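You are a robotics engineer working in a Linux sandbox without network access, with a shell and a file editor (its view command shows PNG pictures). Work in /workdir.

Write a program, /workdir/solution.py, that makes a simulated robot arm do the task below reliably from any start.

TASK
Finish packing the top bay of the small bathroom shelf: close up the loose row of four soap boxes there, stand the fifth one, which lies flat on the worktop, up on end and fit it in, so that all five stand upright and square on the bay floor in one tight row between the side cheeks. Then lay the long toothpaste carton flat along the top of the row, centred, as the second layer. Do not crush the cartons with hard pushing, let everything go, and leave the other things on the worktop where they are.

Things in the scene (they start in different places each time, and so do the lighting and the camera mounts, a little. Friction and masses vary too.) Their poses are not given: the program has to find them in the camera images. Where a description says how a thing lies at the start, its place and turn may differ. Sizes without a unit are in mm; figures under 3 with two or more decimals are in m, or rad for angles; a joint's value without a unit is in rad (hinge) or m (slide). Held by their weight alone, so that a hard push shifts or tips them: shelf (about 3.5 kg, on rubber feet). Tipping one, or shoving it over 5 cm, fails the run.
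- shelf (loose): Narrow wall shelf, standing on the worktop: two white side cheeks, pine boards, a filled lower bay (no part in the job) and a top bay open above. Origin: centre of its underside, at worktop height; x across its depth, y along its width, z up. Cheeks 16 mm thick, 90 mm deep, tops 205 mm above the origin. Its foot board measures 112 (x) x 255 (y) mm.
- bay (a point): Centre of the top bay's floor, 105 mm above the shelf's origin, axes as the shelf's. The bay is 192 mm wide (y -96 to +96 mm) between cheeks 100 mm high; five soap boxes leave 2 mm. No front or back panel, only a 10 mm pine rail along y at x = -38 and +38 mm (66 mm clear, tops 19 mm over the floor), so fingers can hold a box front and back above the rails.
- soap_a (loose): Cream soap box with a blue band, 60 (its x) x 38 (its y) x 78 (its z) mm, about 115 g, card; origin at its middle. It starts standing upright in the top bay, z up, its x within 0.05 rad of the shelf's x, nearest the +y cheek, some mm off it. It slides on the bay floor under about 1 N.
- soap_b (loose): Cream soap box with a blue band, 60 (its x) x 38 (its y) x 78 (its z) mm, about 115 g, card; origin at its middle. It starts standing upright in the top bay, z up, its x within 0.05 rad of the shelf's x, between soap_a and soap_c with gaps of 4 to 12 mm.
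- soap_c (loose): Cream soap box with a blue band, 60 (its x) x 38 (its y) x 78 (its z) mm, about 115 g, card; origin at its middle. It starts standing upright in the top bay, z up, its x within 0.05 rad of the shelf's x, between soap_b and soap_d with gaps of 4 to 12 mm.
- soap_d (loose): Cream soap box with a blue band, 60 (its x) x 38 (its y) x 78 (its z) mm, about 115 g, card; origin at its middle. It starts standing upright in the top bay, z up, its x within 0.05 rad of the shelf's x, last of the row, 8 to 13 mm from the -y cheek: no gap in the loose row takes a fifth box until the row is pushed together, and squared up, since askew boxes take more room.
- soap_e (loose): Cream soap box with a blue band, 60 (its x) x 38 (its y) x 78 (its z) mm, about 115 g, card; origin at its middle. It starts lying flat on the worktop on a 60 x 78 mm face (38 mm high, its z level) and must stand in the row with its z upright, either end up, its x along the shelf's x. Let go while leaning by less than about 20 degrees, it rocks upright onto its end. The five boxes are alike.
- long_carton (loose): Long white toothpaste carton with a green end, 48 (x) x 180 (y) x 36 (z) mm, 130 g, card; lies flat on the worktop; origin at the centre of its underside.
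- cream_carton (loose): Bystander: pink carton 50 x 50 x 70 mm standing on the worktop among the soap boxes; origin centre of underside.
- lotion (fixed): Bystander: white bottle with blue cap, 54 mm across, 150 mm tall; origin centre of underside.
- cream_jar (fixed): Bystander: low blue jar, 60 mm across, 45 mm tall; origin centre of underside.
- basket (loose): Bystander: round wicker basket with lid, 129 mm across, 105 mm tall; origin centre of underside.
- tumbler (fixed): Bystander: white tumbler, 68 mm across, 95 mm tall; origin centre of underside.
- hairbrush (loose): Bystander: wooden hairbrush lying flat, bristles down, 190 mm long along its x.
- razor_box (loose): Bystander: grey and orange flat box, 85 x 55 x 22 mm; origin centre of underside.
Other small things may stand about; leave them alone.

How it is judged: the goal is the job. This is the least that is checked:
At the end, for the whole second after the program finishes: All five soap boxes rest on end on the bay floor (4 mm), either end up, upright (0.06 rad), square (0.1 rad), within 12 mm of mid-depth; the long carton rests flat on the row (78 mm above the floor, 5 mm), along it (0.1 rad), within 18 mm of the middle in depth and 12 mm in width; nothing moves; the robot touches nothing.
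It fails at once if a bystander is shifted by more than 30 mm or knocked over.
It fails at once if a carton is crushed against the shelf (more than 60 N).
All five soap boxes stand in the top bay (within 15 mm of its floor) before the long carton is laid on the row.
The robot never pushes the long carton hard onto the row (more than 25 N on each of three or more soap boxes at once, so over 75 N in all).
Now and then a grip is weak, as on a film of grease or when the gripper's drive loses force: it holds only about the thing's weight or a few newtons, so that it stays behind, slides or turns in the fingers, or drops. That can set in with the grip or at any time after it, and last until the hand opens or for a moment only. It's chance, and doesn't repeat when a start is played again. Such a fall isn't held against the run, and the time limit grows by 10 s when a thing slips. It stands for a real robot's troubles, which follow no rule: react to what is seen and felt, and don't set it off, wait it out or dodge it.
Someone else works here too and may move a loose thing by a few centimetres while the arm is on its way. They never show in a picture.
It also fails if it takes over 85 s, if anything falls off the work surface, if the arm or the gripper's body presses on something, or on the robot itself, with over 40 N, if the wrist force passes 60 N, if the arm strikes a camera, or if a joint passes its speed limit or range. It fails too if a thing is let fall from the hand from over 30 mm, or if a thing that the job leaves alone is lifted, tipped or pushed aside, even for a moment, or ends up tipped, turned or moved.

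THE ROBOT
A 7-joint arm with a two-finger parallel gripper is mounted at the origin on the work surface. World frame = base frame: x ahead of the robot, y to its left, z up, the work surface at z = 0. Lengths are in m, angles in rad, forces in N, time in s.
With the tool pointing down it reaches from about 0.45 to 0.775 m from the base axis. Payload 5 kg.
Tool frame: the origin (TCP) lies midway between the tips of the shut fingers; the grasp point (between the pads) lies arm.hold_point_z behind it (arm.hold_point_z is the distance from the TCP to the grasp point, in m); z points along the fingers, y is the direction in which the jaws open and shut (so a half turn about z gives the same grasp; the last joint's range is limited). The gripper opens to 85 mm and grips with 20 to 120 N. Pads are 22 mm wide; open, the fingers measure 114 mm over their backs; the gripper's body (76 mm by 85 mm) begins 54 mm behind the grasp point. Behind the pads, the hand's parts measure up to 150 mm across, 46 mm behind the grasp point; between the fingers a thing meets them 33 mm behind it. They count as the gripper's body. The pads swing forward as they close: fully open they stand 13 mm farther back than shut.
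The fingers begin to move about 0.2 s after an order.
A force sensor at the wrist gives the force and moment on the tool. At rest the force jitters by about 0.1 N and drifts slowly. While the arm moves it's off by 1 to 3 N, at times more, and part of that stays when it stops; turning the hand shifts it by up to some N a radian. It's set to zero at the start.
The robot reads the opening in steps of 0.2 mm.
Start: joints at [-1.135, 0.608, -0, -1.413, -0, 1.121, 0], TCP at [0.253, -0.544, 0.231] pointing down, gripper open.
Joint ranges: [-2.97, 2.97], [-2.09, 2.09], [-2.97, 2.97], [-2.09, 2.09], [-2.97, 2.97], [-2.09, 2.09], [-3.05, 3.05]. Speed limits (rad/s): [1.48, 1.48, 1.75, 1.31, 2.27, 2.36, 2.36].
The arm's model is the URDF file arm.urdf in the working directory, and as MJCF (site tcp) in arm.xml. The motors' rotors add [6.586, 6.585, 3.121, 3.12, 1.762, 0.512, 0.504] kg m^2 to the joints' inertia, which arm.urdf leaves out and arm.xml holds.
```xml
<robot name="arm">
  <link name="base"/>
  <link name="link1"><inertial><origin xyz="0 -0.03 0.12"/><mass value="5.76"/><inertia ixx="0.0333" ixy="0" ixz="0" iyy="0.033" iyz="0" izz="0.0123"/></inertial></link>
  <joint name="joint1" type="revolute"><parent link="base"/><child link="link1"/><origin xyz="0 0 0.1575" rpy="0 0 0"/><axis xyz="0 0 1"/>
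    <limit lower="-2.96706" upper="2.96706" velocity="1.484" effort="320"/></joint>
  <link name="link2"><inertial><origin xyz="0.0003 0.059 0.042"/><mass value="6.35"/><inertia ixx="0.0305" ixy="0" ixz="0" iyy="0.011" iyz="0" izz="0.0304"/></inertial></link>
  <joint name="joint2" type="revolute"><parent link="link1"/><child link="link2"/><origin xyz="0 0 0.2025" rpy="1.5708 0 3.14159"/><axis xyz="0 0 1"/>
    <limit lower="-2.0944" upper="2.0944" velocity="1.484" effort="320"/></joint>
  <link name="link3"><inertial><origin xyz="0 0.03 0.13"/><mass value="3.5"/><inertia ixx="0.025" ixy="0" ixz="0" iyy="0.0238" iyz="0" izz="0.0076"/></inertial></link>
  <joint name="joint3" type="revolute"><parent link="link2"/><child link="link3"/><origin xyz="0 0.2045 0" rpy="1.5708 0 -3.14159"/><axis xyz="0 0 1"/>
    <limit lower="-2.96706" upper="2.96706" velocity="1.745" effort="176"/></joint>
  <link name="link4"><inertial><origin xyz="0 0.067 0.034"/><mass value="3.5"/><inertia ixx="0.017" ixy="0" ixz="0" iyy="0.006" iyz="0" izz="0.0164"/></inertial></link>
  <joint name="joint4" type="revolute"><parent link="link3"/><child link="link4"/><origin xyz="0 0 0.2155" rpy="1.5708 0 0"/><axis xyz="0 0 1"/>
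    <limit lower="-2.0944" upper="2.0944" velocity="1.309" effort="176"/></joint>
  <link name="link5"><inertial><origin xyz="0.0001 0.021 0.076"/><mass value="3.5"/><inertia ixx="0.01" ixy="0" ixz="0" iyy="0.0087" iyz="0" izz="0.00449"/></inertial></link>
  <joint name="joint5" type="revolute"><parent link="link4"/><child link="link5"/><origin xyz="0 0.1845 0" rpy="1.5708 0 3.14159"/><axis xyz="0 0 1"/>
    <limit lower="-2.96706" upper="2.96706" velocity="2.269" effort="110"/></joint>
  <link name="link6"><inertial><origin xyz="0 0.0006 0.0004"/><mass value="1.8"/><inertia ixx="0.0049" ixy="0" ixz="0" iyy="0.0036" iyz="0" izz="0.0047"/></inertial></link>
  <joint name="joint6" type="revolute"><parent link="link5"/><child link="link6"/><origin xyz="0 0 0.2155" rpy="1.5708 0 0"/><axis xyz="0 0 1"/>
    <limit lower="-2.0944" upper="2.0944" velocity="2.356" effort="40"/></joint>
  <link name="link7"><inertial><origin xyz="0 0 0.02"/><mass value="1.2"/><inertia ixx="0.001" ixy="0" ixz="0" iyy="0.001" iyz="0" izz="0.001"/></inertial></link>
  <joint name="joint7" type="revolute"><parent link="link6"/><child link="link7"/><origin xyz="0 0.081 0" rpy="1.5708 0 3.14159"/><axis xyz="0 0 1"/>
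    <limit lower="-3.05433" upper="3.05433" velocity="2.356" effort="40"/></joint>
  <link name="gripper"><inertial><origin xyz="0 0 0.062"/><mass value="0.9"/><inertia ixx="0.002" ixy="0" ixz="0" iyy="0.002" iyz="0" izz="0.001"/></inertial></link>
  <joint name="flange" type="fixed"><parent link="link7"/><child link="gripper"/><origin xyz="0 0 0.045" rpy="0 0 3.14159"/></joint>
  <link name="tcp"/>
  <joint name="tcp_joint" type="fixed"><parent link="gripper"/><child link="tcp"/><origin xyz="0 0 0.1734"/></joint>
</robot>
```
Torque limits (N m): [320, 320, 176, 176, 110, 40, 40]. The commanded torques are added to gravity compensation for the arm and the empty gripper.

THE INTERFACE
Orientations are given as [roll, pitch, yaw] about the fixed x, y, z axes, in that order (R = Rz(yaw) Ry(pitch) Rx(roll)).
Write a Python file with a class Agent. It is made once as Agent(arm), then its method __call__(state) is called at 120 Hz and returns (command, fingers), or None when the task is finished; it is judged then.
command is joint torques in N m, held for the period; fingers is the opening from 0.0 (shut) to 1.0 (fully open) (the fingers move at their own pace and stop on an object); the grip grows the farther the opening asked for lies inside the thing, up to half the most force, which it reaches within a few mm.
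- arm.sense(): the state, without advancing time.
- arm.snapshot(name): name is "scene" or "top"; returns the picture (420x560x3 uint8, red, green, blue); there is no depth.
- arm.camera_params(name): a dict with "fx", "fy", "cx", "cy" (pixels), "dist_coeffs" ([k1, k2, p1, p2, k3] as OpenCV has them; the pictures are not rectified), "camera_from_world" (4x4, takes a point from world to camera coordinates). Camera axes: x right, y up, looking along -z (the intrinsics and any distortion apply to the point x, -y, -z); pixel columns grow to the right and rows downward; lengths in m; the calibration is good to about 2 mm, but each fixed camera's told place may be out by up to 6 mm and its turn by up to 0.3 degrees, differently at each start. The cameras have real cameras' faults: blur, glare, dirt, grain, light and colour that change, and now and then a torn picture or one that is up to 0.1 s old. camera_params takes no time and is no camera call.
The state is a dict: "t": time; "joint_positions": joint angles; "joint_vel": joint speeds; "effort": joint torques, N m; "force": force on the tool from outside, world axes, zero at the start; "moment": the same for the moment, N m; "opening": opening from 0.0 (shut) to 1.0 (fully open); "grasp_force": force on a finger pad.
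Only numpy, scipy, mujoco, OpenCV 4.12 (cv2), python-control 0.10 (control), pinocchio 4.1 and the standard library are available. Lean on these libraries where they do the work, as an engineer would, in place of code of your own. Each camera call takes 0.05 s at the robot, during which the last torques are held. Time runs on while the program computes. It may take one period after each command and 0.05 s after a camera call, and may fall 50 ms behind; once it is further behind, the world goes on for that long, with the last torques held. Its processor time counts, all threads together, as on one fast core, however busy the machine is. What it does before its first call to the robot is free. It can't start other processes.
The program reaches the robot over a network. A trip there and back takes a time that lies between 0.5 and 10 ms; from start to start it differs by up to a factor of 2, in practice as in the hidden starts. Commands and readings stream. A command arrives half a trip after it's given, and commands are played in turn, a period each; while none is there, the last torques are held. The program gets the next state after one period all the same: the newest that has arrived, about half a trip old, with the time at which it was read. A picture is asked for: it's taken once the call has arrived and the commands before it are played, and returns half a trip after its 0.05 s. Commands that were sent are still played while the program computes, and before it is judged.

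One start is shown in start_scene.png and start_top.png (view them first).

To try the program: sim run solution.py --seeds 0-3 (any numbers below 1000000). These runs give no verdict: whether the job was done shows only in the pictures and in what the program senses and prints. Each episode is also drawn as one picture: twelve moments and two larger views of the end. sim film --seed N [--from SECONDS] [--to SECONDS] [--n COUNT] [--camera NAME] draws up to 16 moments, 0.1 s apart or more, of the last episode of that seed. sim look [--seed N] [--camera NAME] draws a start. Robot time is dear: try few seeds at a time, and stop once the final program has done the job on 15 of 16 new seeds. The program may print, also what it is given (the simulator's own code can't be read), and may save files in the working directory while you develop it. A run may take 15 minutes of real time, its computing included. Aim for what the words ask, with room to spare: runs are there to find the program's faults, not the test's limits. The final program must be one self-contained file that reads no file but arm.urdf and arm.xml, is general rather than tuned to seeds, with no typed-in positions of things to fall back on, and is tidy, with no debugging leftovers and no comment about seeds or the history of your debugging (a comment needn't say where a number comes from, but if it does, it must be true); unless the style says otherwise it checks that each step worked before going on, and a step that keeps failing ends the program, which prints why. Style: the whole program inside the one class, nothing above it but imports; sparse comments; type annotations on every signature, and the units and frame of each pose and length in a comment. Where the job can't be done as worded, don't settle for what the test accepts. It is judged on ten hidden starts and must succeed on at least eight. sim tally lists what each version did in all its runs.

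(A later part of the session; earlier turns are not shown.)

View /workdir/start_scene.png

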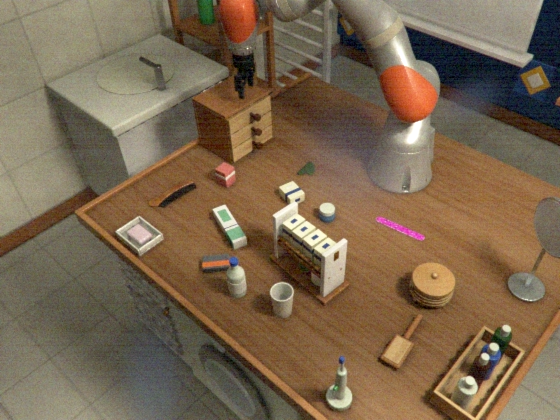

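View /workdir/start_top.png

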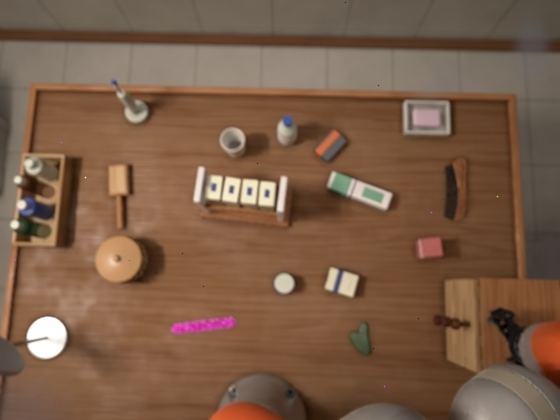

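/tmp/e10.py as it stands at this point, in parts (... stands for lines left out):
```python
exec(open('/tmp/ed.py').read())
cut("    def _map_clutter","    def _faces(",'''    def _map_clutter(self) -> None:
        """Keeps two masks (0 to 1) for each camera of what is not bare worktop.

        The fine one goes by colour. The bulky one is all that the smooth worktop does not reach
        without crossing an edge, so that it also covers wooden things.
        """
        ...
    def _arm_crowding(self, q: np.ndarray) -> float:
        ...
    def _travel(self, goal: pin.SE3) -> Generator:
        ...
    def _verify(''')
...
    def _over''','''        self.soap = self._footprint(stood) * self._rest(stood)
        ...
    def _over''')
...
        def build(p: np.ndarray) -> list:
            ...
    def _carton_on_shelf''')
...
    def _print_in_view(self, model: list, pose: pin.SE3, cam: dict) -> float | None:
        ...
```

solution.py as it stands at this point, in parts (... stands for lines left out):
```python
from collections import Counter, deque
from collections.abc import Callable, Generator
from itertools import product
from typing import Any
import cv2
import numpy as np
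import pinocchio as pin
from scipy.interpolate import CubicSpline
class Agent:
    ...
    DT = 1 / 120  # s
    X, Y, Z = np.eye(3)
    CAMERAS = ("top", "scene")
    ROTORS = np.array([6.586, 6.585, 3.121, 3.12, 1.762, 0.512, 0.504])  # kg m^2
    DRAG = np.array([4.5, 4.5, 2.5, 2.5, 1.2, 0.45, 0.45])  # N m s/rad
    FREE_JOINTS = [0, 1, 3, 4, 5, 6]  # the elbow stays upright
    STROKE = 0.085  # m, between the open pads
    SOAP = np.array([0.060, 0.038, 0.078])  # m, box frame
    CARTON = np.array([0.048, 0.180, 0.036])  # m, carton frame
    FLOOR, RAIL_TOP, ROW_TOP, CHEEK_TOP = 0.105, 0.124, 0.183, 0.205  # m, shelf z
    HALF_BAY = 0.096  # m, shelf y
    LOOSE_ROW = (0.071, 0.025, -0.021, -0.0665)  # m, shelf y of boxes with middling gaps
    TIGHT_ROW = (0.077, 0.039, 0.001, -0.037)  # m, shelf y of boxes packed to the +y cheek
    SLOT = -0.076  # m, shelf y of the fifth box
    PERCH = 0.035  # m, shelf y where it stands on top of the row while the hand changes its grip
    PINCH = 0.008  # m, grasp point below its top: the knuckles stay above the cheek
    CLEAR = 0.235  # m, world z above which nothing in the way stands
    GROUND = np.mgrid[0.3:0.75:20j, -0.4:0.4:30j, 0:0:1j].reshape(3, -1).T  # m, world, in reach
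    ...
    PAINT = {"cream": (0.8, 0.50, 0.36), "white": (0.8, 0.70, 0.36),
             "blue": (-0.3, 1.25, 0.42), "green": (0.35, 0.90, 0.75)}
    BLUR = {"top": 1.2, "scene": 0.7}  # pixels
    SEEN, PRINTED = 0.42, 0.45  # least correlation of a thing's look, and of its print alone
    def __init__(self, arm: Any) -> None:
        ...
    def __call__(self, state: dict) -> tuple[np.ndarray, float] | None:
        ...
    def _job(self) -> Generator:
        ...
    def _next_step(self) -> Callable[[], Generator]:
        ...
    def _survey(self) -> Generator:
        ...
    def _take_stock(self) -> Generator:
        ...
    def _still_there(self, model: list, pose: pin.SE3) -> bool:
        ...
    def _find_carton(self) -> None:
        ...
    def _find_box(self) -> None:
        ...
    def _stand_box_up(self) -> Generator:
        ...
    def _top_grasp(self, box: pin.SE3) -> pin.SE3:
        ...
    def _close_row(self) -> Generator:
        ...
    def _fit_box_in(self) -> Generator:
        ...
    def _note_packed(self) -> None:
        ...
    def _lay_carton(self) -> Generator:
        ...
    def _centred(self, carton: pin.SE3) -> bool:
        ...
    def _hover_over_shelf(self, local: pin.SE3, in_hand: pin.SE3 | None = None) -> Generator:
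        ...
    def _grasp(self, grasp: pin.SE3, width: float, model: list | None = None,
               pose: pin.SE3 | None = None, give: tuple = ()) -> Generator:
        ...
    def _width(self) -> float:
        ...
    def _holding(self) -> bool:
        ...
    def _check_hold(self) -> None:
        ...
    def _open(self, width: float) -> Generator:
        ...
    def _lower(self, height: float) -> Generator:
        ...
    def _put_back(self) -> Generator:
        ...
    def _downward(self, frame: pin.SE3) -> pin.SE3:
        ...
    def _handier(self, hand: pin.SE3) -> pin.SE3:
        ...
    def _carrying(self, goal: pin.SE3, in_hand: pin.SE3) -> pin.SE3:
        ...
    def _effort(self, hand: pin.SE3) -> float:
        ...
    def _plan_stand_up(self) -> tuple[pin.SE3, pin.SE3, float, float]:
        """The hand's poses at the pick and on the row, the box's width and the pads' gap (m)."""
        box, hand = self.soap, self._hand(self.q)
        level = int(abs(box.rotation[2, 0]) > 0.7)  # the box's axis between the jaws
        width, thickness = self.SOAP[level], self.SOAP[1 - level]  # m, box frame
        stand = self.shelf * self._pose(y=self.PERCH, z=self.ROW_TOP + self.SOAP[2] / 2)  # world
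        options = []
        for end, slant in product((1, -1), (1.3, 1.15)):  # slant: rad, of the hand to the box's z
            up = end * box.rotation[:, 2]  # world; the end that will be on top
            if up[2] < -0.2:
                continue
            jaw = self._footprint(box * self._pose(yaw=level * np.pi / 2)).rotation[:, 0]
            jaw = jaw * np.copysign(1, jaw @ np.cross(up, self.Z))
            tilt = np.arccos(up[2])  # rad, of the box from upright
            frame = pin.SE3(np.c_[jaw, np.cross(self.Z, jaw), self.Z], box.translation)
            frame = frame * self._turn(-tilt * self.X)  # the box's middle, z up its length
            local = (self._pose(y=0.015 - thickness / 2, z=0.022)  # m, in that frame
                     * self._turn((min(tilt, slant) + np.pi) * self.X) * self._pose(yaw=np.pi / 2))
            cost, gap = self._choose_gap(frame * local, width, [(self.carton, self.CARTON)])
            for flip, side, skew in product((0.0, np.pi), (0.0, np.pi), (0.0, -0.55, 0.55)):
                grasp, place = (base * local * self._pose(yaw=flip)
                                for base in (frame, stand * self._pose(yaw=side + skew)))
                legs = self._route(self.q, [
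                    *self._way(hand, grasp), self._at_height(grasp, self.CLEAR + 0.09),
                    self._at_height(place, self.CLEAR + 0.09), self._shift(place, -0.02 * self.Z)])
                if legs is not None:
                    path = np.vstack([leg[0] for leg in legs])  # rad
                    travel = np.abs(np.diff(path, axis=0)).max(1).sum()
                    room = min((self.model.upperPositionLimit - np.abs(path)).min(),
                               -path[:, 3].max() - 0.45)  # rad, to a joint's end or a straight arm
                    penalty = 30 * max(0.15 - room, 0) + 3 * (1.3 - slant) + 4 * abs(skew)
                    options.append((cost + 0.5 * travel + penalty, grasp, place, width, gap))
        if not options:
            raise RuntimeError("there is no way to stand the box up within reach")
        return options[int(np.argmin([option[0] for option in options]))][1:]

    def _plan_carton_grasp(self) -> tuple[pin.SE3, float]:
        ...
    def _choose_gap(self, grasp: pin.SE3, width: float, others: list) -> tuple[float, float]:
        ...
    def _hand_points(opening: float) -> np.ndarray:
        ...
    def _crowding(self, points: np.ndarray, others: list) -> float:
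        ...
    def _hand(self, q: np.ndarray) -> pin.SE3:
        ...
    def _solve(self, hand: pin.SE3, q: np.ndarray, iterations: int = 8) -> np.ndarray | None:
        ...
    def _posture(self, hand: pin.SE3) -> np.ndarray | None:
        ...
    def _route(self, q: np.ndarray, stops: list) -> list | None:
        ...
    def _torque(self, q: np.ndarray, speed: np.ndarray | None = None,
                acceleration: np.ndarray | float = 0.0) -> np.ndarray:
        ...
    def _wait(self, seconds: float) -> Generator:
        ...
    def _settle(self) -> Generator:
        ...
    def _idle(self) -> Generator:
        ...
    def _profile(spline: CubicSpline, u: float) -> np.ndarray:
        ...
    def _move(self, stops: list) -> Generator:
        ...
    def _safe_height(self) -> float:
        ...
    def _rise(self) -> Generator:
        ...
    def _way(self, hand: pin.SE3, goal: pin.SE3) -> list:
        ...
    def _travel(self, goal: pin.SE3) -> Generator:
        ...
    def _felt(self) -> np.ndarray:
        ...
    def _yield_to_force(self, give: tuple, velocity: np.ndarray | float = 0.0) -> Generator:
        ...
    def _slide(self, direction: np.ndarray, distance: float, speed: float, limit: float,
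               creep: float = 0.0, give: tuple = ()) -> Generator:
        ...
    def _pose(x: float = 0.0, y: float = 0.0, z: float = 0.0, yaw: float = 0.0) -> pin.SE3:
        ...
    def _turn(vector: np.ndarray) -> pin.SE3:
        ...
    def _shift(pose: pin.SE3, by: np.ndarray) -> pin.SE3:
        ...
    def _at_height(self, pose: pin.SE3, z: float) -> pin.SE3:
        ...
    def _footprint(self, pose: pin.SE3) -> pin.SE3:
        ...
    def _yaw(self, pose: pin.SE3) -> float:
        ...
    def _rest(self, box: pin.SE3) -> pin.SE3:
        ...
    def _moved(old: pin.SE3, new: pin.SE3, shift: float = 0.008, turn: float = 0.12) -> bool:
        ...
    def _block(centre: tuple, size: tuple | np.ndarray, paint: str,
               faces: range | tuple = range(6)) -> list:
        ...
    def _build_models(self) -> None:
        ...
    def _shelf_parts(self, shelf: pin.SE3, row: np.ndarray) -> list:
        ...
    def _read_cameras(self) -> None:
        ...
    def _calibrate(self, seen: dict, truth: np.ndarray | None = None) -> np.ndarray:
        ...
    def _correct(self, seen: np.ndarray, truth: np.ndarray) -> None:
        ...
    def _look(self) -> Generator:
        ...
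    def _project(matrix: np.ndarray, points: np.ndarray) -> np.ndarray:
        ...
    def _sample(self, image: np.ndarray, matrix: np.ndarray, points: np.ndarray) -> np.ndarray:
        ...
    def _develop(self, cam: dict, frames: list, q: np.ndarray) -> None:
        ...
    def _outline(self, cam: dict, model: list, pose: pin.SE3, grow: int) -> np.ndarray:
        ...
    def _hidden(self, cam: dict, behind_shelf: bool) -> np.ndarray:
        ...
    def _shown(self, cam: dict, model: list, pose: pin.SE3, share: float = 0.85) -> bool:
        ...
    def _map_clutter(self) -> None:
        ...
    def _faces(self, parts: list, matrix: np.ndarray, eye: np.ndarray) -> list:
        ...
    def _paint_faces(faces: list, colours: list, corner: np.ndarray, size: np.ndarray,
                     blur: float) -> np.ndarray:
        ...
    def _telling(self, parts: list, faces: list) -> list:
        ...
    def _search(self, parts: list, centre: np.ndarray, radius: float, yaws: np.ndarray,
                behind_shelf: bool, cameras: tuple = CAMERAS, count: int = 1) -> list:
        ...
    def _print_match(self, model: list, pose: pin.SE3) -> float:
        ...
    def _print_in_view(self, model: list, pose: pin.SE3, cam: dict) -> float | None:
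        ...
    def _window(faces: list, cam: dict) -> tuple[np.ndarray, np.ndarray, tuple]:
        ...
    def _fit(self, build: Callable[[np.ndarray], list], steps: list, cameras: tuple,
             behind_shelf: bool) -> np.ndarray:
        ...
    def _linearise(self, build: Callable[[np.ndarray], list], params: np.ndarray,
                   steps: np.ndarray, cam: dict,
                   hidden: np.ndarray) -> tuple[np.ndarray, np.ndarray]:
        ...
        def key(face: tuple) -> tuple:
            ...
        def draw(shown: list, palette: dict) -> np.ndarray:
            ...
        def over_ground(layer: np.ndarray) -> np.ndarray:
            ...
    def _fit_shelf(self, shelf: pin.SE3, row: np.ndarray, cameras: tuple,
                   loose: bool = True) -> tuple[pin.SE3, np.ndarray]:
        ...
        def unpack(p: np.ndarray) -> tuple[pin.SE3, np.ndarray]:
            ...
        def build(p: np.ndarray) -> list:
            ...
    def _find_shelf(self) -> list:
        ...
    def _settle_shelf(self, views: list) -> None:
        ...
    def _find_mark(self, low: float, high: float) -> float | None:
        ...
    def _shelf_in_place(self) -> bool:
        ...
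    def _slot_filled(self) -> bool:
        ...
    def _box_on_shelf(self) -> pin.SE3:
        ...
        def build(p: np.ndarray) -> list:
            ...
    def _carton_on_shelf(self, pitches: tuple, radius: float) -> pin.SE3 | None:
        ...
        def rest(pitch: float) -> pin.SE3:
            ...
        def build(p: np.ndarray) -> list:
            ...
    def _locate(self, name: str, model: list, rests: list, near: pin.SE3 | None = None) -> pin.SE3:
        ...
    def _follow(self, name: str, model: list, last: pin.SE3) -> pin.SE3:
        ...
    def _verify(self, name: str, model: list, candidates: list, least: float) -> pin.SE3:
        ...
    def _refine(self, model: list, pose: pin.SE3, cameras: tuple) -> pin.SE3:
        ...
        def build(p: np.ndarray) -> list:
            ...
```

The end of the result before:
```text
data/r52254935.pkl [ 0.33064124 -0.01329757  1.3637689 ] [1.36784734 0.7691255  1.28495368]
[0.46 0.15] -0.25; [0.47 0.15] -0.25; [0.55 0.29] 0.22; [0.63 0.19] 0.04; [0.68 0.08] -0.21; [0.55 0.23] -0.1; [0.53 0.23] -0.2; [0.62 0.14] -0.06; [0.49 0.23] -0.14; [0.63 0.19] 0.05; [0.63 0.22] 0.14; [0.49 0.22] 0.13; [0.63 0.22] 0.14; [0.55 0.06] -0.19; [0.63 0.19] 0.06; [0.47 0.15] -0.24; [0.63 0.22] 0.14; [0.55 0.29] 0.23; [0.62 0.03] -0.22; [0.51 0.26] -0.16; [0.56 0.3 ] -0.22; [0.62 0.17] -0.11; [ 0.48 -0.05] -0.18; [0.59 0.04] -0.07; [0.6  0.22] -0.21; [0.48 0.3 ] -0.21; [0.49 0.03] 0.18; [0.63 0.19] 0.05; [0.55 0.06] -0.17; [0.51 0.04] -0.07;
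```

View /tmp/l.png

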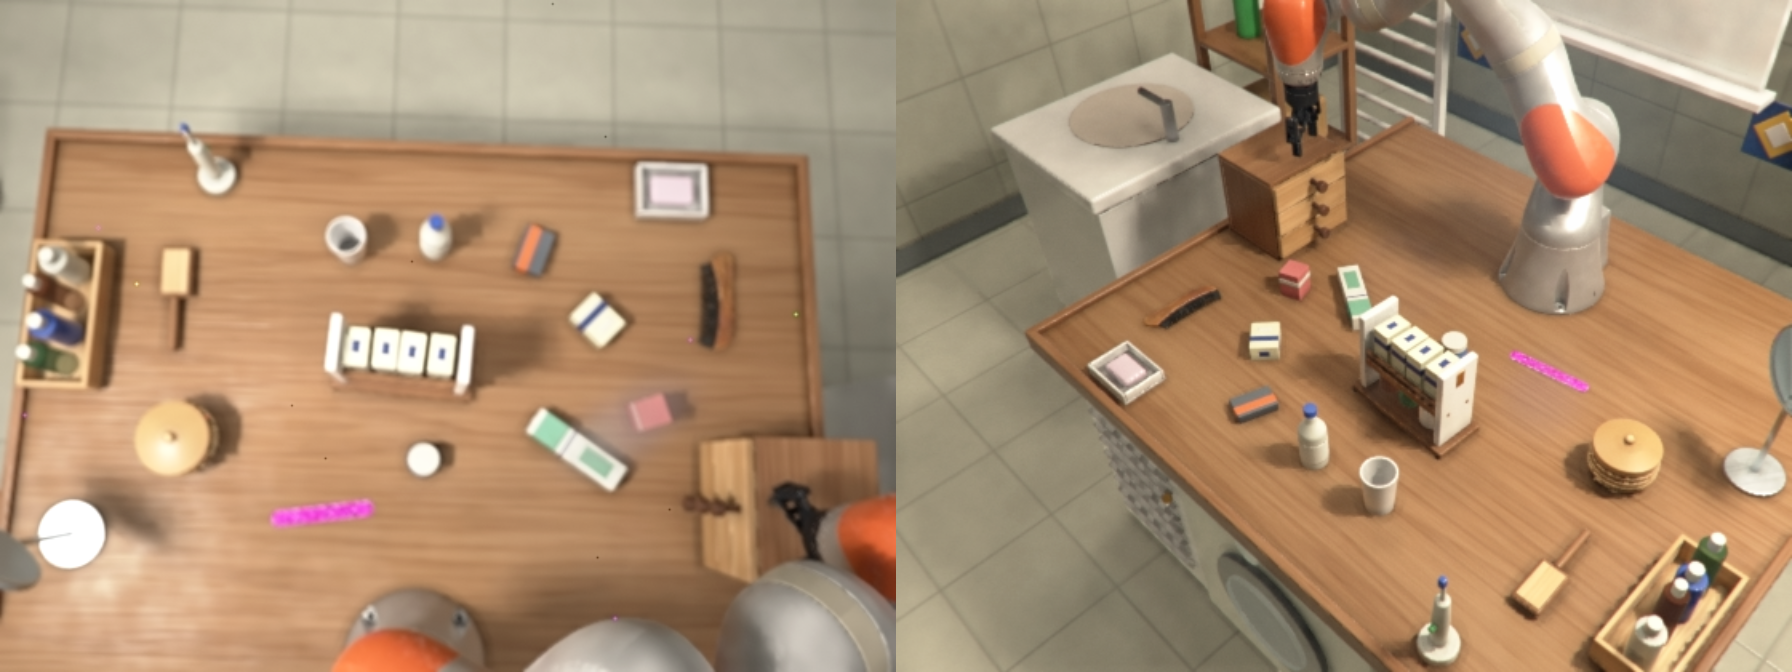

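```bash
cd /workdir && cat > /tmp/mir.py <<'EOF'
import pickle,glob,cv2,numpy as np,os,sys,pinocchio as pin
sys.path.insert(0,'/workdir')
L,K=pickle.load(open('data/r52254935.pkl','rb'))
def tri(a,b):
    X=cv2.triangulatePoints(K[0]['P'],K[1]['P'],np.array(a)[:,None]/1.6,(np.array(b)-(896,0))[:,None]/1.6);return (X[:3,0]/X[3,0]).round(3)
print('base',tri((72.,535),(1755.,470)),'bottle',tri((22.,352),(1718.,541)),tri((45.,255),(1645.,625)),'brush',tri((185.,128),(1443.,580)),'chest',tri((700.,440),(1279.,190)))
b=tri((72.,535),(1755.,470))
for z in (.2,.25,.3,.35):
    print(z,[ (1.6*(k['P']@np.r_[b[:2],z,1])[:2]/(k['P']@np.r_[b[:2],z,1])[2]).round() for k in K[:2]])
from solution import Agent
class A: hold_point_z=0.019
rng=np.random.default_rng(0)
a=Agent(A());a.q=np.array([0.3,0.8,0,-1.3,0,1.0,0.3]);a._choose_gap=lambda *x:(0,0.011)
a.carton=a._pose(.4,-.3)
M=np.r_[b[:2],0.27]
out=[]
for i in range(400):
    a.shelf=a._pose(rng.uniform(.45,.68),rng.uniform(-.05,.31),0,rng.uniform(-.25,.25))
    r,t=rng.uniform(.46,.74),rng.uniform(-.8,-.15)
    a.soap=a._pose(r*np.cos(t),r*np.sin(t),0,rng.uniform(-3.14,3.14))*a.soap_rests[0]
    a.held=None
    a.q=a._posture(a._downward(a.shelf*a._pose(y=-.04,z=.275)))
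    if a.q is None: a.q=np.array([0.3,0.8,0,-1.3,0,1.0,0.3]);continue
    try:g,p,_,_=a._plan_stand_up()
    except RuntimeError: print('noplan');continue
    legs=a._route(a.q,[*a._way(a._hand(a.q),g),a._at_height(g,.305),a._at_height(p,.305),p])
    if legs is None: print('nolegs');continue
    d=9;low=9
    for q in np.vstack([l[0] for l in legs[-2:]]):
        a._hand(q);e,w=a.data.oMi[4].translation,a.data.oMi[6].translation
        d=min(d,np.linalg.norm(np.linspace(e,w,8)-M,axis=1).min())
    out.append((d,*a.shelf.translation[:2],a._yaw(a.shelf),*w))
out=np.array(sorted(out));np.set_printoptions(precision=3,suppress=True);print(len(out));print(out[:25])
EOF
python3 /tmp/mir.py; grep -o 'geom[^>]*' arm.xml | head -20
```

```text
base [0.192 0.602 0.003] bottle [0.492 0.645 0.151] [0.667 0.638 0.12 ] brush [0.861 0.401 0.202] chest [ 0.395 -0.445  0.229]
0.2 [array([ 13., 546.]), array([897., 399.])]
0.25 [array([ -7., 550.]), array([908., 379.])]
0.3 [array([-28., 554.]), array([919., 358.])]
0.35 [array([-51., 559.]), array([930., 335.])]
400
[[ 0.19   0.467  0.28  -0.176  0.373  0.57   0.319]
 [ 0.215  0.469  0.304 -0.202  0.388  0.583  0.359]
 [ 0.234  0.461  0.186 -0.244  0.387  0.482  0.319]
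 [ 0.253  0.468  0.175  0.198  0.407  0.478  0.319]
 [ 0.255  0.469  0.161 -0.248  0.396  0.457  0.319]
 [ 0.257  0.492  0.269  0.198  0.434  0.558  0.359]
 [ 0.258  0.458  0.217  0.145  0.415  0.509  0.359]
 [ 0.269  0.451  0.224  0.063  0.432  0.519  0.359]
 [ 0.282  0.459  0.214  0.057  0.442  0.508  0.359]
 [ 0.296  0.507  0.228  0.129  0.469  0.521  0.359]
 [ 0.301  0.457  0.087  0.183  0.401  0.391  0.319]
 [ 0.303  0.551  0.206  0.207  0.488  0.509  0.319]
 [ 0.308  0.476  0.123  0.109  0.443  0.43   0.319]
 [ 0.313  0.554  0.234  0.21   0.492  0.523  0.359]
 [ 0.314  0.461  0.099  0.091  0.433  0.407  0.319]
 [ 0.315  0.676  0.251  0.139  0.497  0.498  0.319]
 [ 0.319  0.518  0.211  0.094  0.49   0.505  0.359]
 [ 0.319  0.469  0.066  0.214  0.404  0.368  0.319]
 [ 0.331  0.477  0.104  0.062  0.458  0.412  0.319]
 [ 0.334  0.529  0.105  0.233  0.458  0.406  0.319]
 [ 0.336  0.451  0.097 -0.033  0.461  0.406  0.319]
 [ 0.337  0.582  0.229  0.176  0.53   0.519  0.359]
 [ 0.338  0.451  0.136 -0.064  0.47   0.43   0.359]
 [ 0.342  0.491  0.07   0.151  0.445  0.376  0.319]
 [ 0.348  0.501  0.061  0.195  0.441  0.364  0.319]]
```

```bash
cd /workdir && sed -i 's/rng.uniform(.45,.68),rng.uniform(-.05,.31)/rng.uniform(.44,.52),rng.uniform(.2,.31)/; s/range(400)/range(250)/' /tmp/mir.py && python3 /tmp/mir.py | tail -27
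```

```text
0.35 [array([-51., 559.]), array([930., 335.])]
250
[[ 0.114  0.443  0.282  0.145  0.262  0.527  0.319]
 [ 0.122  0.443  0.281  0.057  0.285  0.541  0.319]
 [ 0.124  0.48   0.305  0.195  0.288  0.541  0.319]
 [ 0.133  0.464  0.28   0.094  0.296  0.534  0.319]
 [ 0.168  0.446  0.301 -0.176  0.352  0.59   0.319]
 [ 0.169  0.441  0.253 -0.159  0.342  0.541  0.319]
 [ 0.189  0.448  0.201 -0.089  0.329  0.481  0.319]
 [ 0.194  0.444  0.229 -0.217  0.362  0.523  0.319]
 [ 0.194  0.446  0.203 -0.142  0.342  0.489  0.319]
 [ 0.203  0.474  0.264 -0.189  0.384  0.555  0.319]
 [ 0.21   0.464  0.246 -0.236  0.387  0.541  0.319]
 [ 0.221  0.461  0.215  0.235  0.389  0.516  0.319]
 [ 0.221  0.512  0.277 -0.147  0.41   0.564  0.319]
 [ 0.225  0.482  0.247 -0.23   0.403  0.541  0.319]
 [ 0.225  0.465  0.206  0.248  0.39   0.506  0.319]
 [ 0.264  0.501  0.256  0.215  0.438  0.545  0.359]
 [ 0.278  0.482  0.225  0.139  0.441  0.517  0.359]
 [ 0.588  0.489  0.303 -0.219  0.437  0.069  0.319]
 [ 0.592  0.514  0.306 -0.243  0.457  0.074  0.319]
 [ 0.592  0.492  0.301 -0.217  0.441  0.067  0.319]
 [ 0.593  0.456  0.304 -0.067  0.44   0.065  0.319]
 [ 0.6    0.48   0.29  -0.141  0.449  0.067  0.359]
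 [ 0.601  0.508  0.298 -0.212  0.458  0.064  0.319]
 [ 0.601  0.482  0.294 -0.16   0.444  0.058  0.319]
 [ 0.602  0.443  0.309  0.159  0.481  0.072  0.319]]
```

```bash
cd /workdir && cat > /tmp/e10.py <<'EOF'
exec(open('/tmp/ed.py').read())
rep('''                    penalty = 30 * max(0.15 - room, 0) + 3 * (1.3 - slant) + 4 * abs(skew)
''','''                    wrist = place.act(-0.28 * self.Z)  # m, world; tall things stand at the sides
                    aside = abs(np.arctan2(wrist[1], wrist[0]))  # rad, from straight ahead
                    penalty = (30 * max(0.15 - room, 0) + 3 * (1.3 - slant) + 4 * abs(skew)
                               + 25 * max(aside - 0.8, 0))
''')
save()
EOF
python3 /tmp/e10.py; awk 'length>100{print FNR}' solution.py; python3 /tmp/mir.py | tail -26 | head -12;  sed -i 's/rng.uniform(.44,.52),rng.uniform(.2,.31)/rng.uniform(.44,.68),rng.uniform(-.06,.31)/; s/range(250)/range(600)/' /tmp/mir.py && python3 /tmp/mir.py | tail -n +6 | head -12
```

```text
250
[[ 0.588  0.489  0.303 -0.219  0.437  0.069  0.319]
 [ 0.592  0.514  0.306 -0.243  0.457  0.074  0.319]
 [ 0.592  0.492  0.301 -0.217  0.441  0.067  0.319]
 [ 0.593  0.456  0.304 -0.067  0.44   0.065  0.319]
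 [ 0.6    0.48   0.29  -0.141  0.449  0.067  0.359]
 [ 0.601  0.508  0.298 -0.212  0.458  0.064  0.319]
 [ 0.601  0.482  0.294 -0.16   0.444  0.058  0.319]
 [ 0.602  0.443  0.309  0.159  0.481  0.072  0.319]
 [ 0.604  0.487  0.289 -0.181  0.444  0.054  0.319]
 [ 0.605  0.5    0.294 -0.181  0.457  0.058  0.319]
 [ 0.606  0.475  0.305 -0.     0.475  0.066  0.319]
600
[[ 0.283  0.465  0.12   0.188  0.407  0.424  0.319]
 [ 0.299  0.447  0.08   0.183  0.391  0.384  0.319]
 [ 0.3    0.546  0.203  0.207  0.482  0.506  0.319]
 [ 0.303  0.468  0.118  0.109  0.434  0.425  0.319]
 [ 0.31   0.549  0.232  0.21   0.487  0.521  0.359]
 [ 0.31   0.451  0.093  0.091  0.423  0.401  0.319]
 [ 0.315  0.511  0.208  0.094  0.483  0.502  0.359]
 [ 0.316  0.676  0.25   0.139  0.497  0.496  0.319]
 [ 0.318  0.46   0.06   0.214  0.395  0.362  0.319]
 [ 0.32   0.453  0.098  0.038  0.441  0.407  0.319]
 [ 0.327  0.469  0.098  0.062  0.449  0.407  0.319]
```

```bash
cd /workdir && md5sum solution.py && sim run solution.py --seeds 104-107 2>&1 | tail -40
```

```text
b17fb7ea04173620bc69a57c038b20e7  solution.py
seed 104: ran (45.93 s, 2.5 s of it while the program computed)
  peaks (forces smoothed over 0.04 s; joint_speed as a share of its limit): {'wrist_N': 13.44, 'joint_speed': 0.7}
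  printed:
    44.6 s: five boxes in the row and the carton on top.
seed 105: ran (49.91 s, 2.63 s of it while the program computed)
  peaks (forces smoothed over 0.04 s; joint_speed as a share of its limit): {'wrist_N': 19.84, 'joint_speed': 0.7}; upsets: ['soap_e was moved 29 mm at 13.4 s']
  printed:
    48.6 s: five boxes in the row and the carton on top.
seed 106: ran (51.53 s, 2.08 s of it while the program computed)
  peaks (forces smoothed over 0.04 s; joint_speed as a share of its limit): {'wrist_N': 17.04, 'joint_speed': 0.7}
  printed:
    10.7 s, close row: the row is not tight yet
    50.2 s: five boxes in the row and the carton on top.
seed 107: ran (45.36 s, 2.38 s of it while the program computed)
  peaks (forces smoothed over 0.04 s; joint_speed as a share of its limit): {'wrist_N': 12.23, 'joint_speed': 0.7}
  printed:
    44.1 s: five boxes in the row and the carton on top.
seed 104 drawn, picture: /workdir/pics/film_53_104.png
seed 105 drawn, picture: /workdir/pics/film_53_105.png
seed 106 drawn, picture: /workdir/pics/film_53_106.png
seed 107 drawn, picture: /workdir/pics/film_53_107.png
4 run
```

```bash
cd /workdir && sim run solution.py --seeds 108-111 2>&1 | tail -40
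cat > /tmp/ends.py <<'EOF'
import sys,glob,cv2,numpy as np
rows=[]
for s in sys.argv[1:]:
    im=cv2.imread(sorted(glob.glob(f'/workdir/pics/film_*_{s}.png'))[-1])
    start=cv2.resize(im[0:225,0:300],(600,450),interpolation=cv2.INTER_CUBIC)[70:,50:]
    end=im[675:,600:][70:,50:]
    zoom=cv2.resize(im[675:,600:][150:340,190:460],None,fx=2,fy=2,interpolation=cv2.INTER_CUBIC)
    r=np.hstack([start,end,zoom]);cv2.putText(r,s,(5,25),0,.9,(0,0,255),2);rows.append(r)
cv2.imwrite('/tmp/ends.png',np.vstack(rows))
EOF
python3 /tmp/ends.py 104 105 106 107; cp /tmp/ends.png /tmp/ends1.png; python3 /tmp/ends.py 108 109 110 111
```

View /tmp/ends1.png

View /tmp/ends.png

```text
seed 108: ran (52.03 s, 2.49 s of it while the program computed)
  peaks (forces smoothed over 0.04 s; joint_speed as a share of its limit): {'wrist_N': 18.98, 'joint_speed': 0.7}; upsets: ['soap_e was moved 27 mm at 12.0 s']
  printed:
    39.2 s, lay carton: the thing slipped out of the fingers
    50.7 s: five boxes in the row and the carton on top.
seed 109: ran (46.61 s, 2.33 s of it while the program computed)
  peaks (forces smoothed over 0.04 s; joint_speed as a share of its limit): {'wrist_N': 15.99, 'joint_speed': 0.7}
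  printed:
    45.3 s: five boxes in the row and the carton on top.
seed 110: ran (47.18 s, 2.48 s of it while the program computed)
  peaks (forces smoothed over 0.04 s; joint_speed as a share of its limit): {'wrist_N': 18.88, 'joint_speed': 0.7}
  printed:
    45.9 s: five boxes in the row and the carton on top.
seed 111: ran (43.52 s, 2.28 s of it while the program computed)
  peaks (forces smoothed over 0.04 s; joint_speed as a share of its limit): {'wrist_N': 13.16, 'joint_speed': 0.7}
  printed:
    42.2 s: five boxes in the row and the carton on top.
seed 108 drawn, picture: /workdir/pics/film_57_108.png
seed 109 drawn, picture: /workdir/pics/film_57_109.png
seed 110 drawn, picture: /workdir/pics/film_57_110.png
seed 111 drawn, picture: /workdir/pics/film_57_111.png
4 run
```

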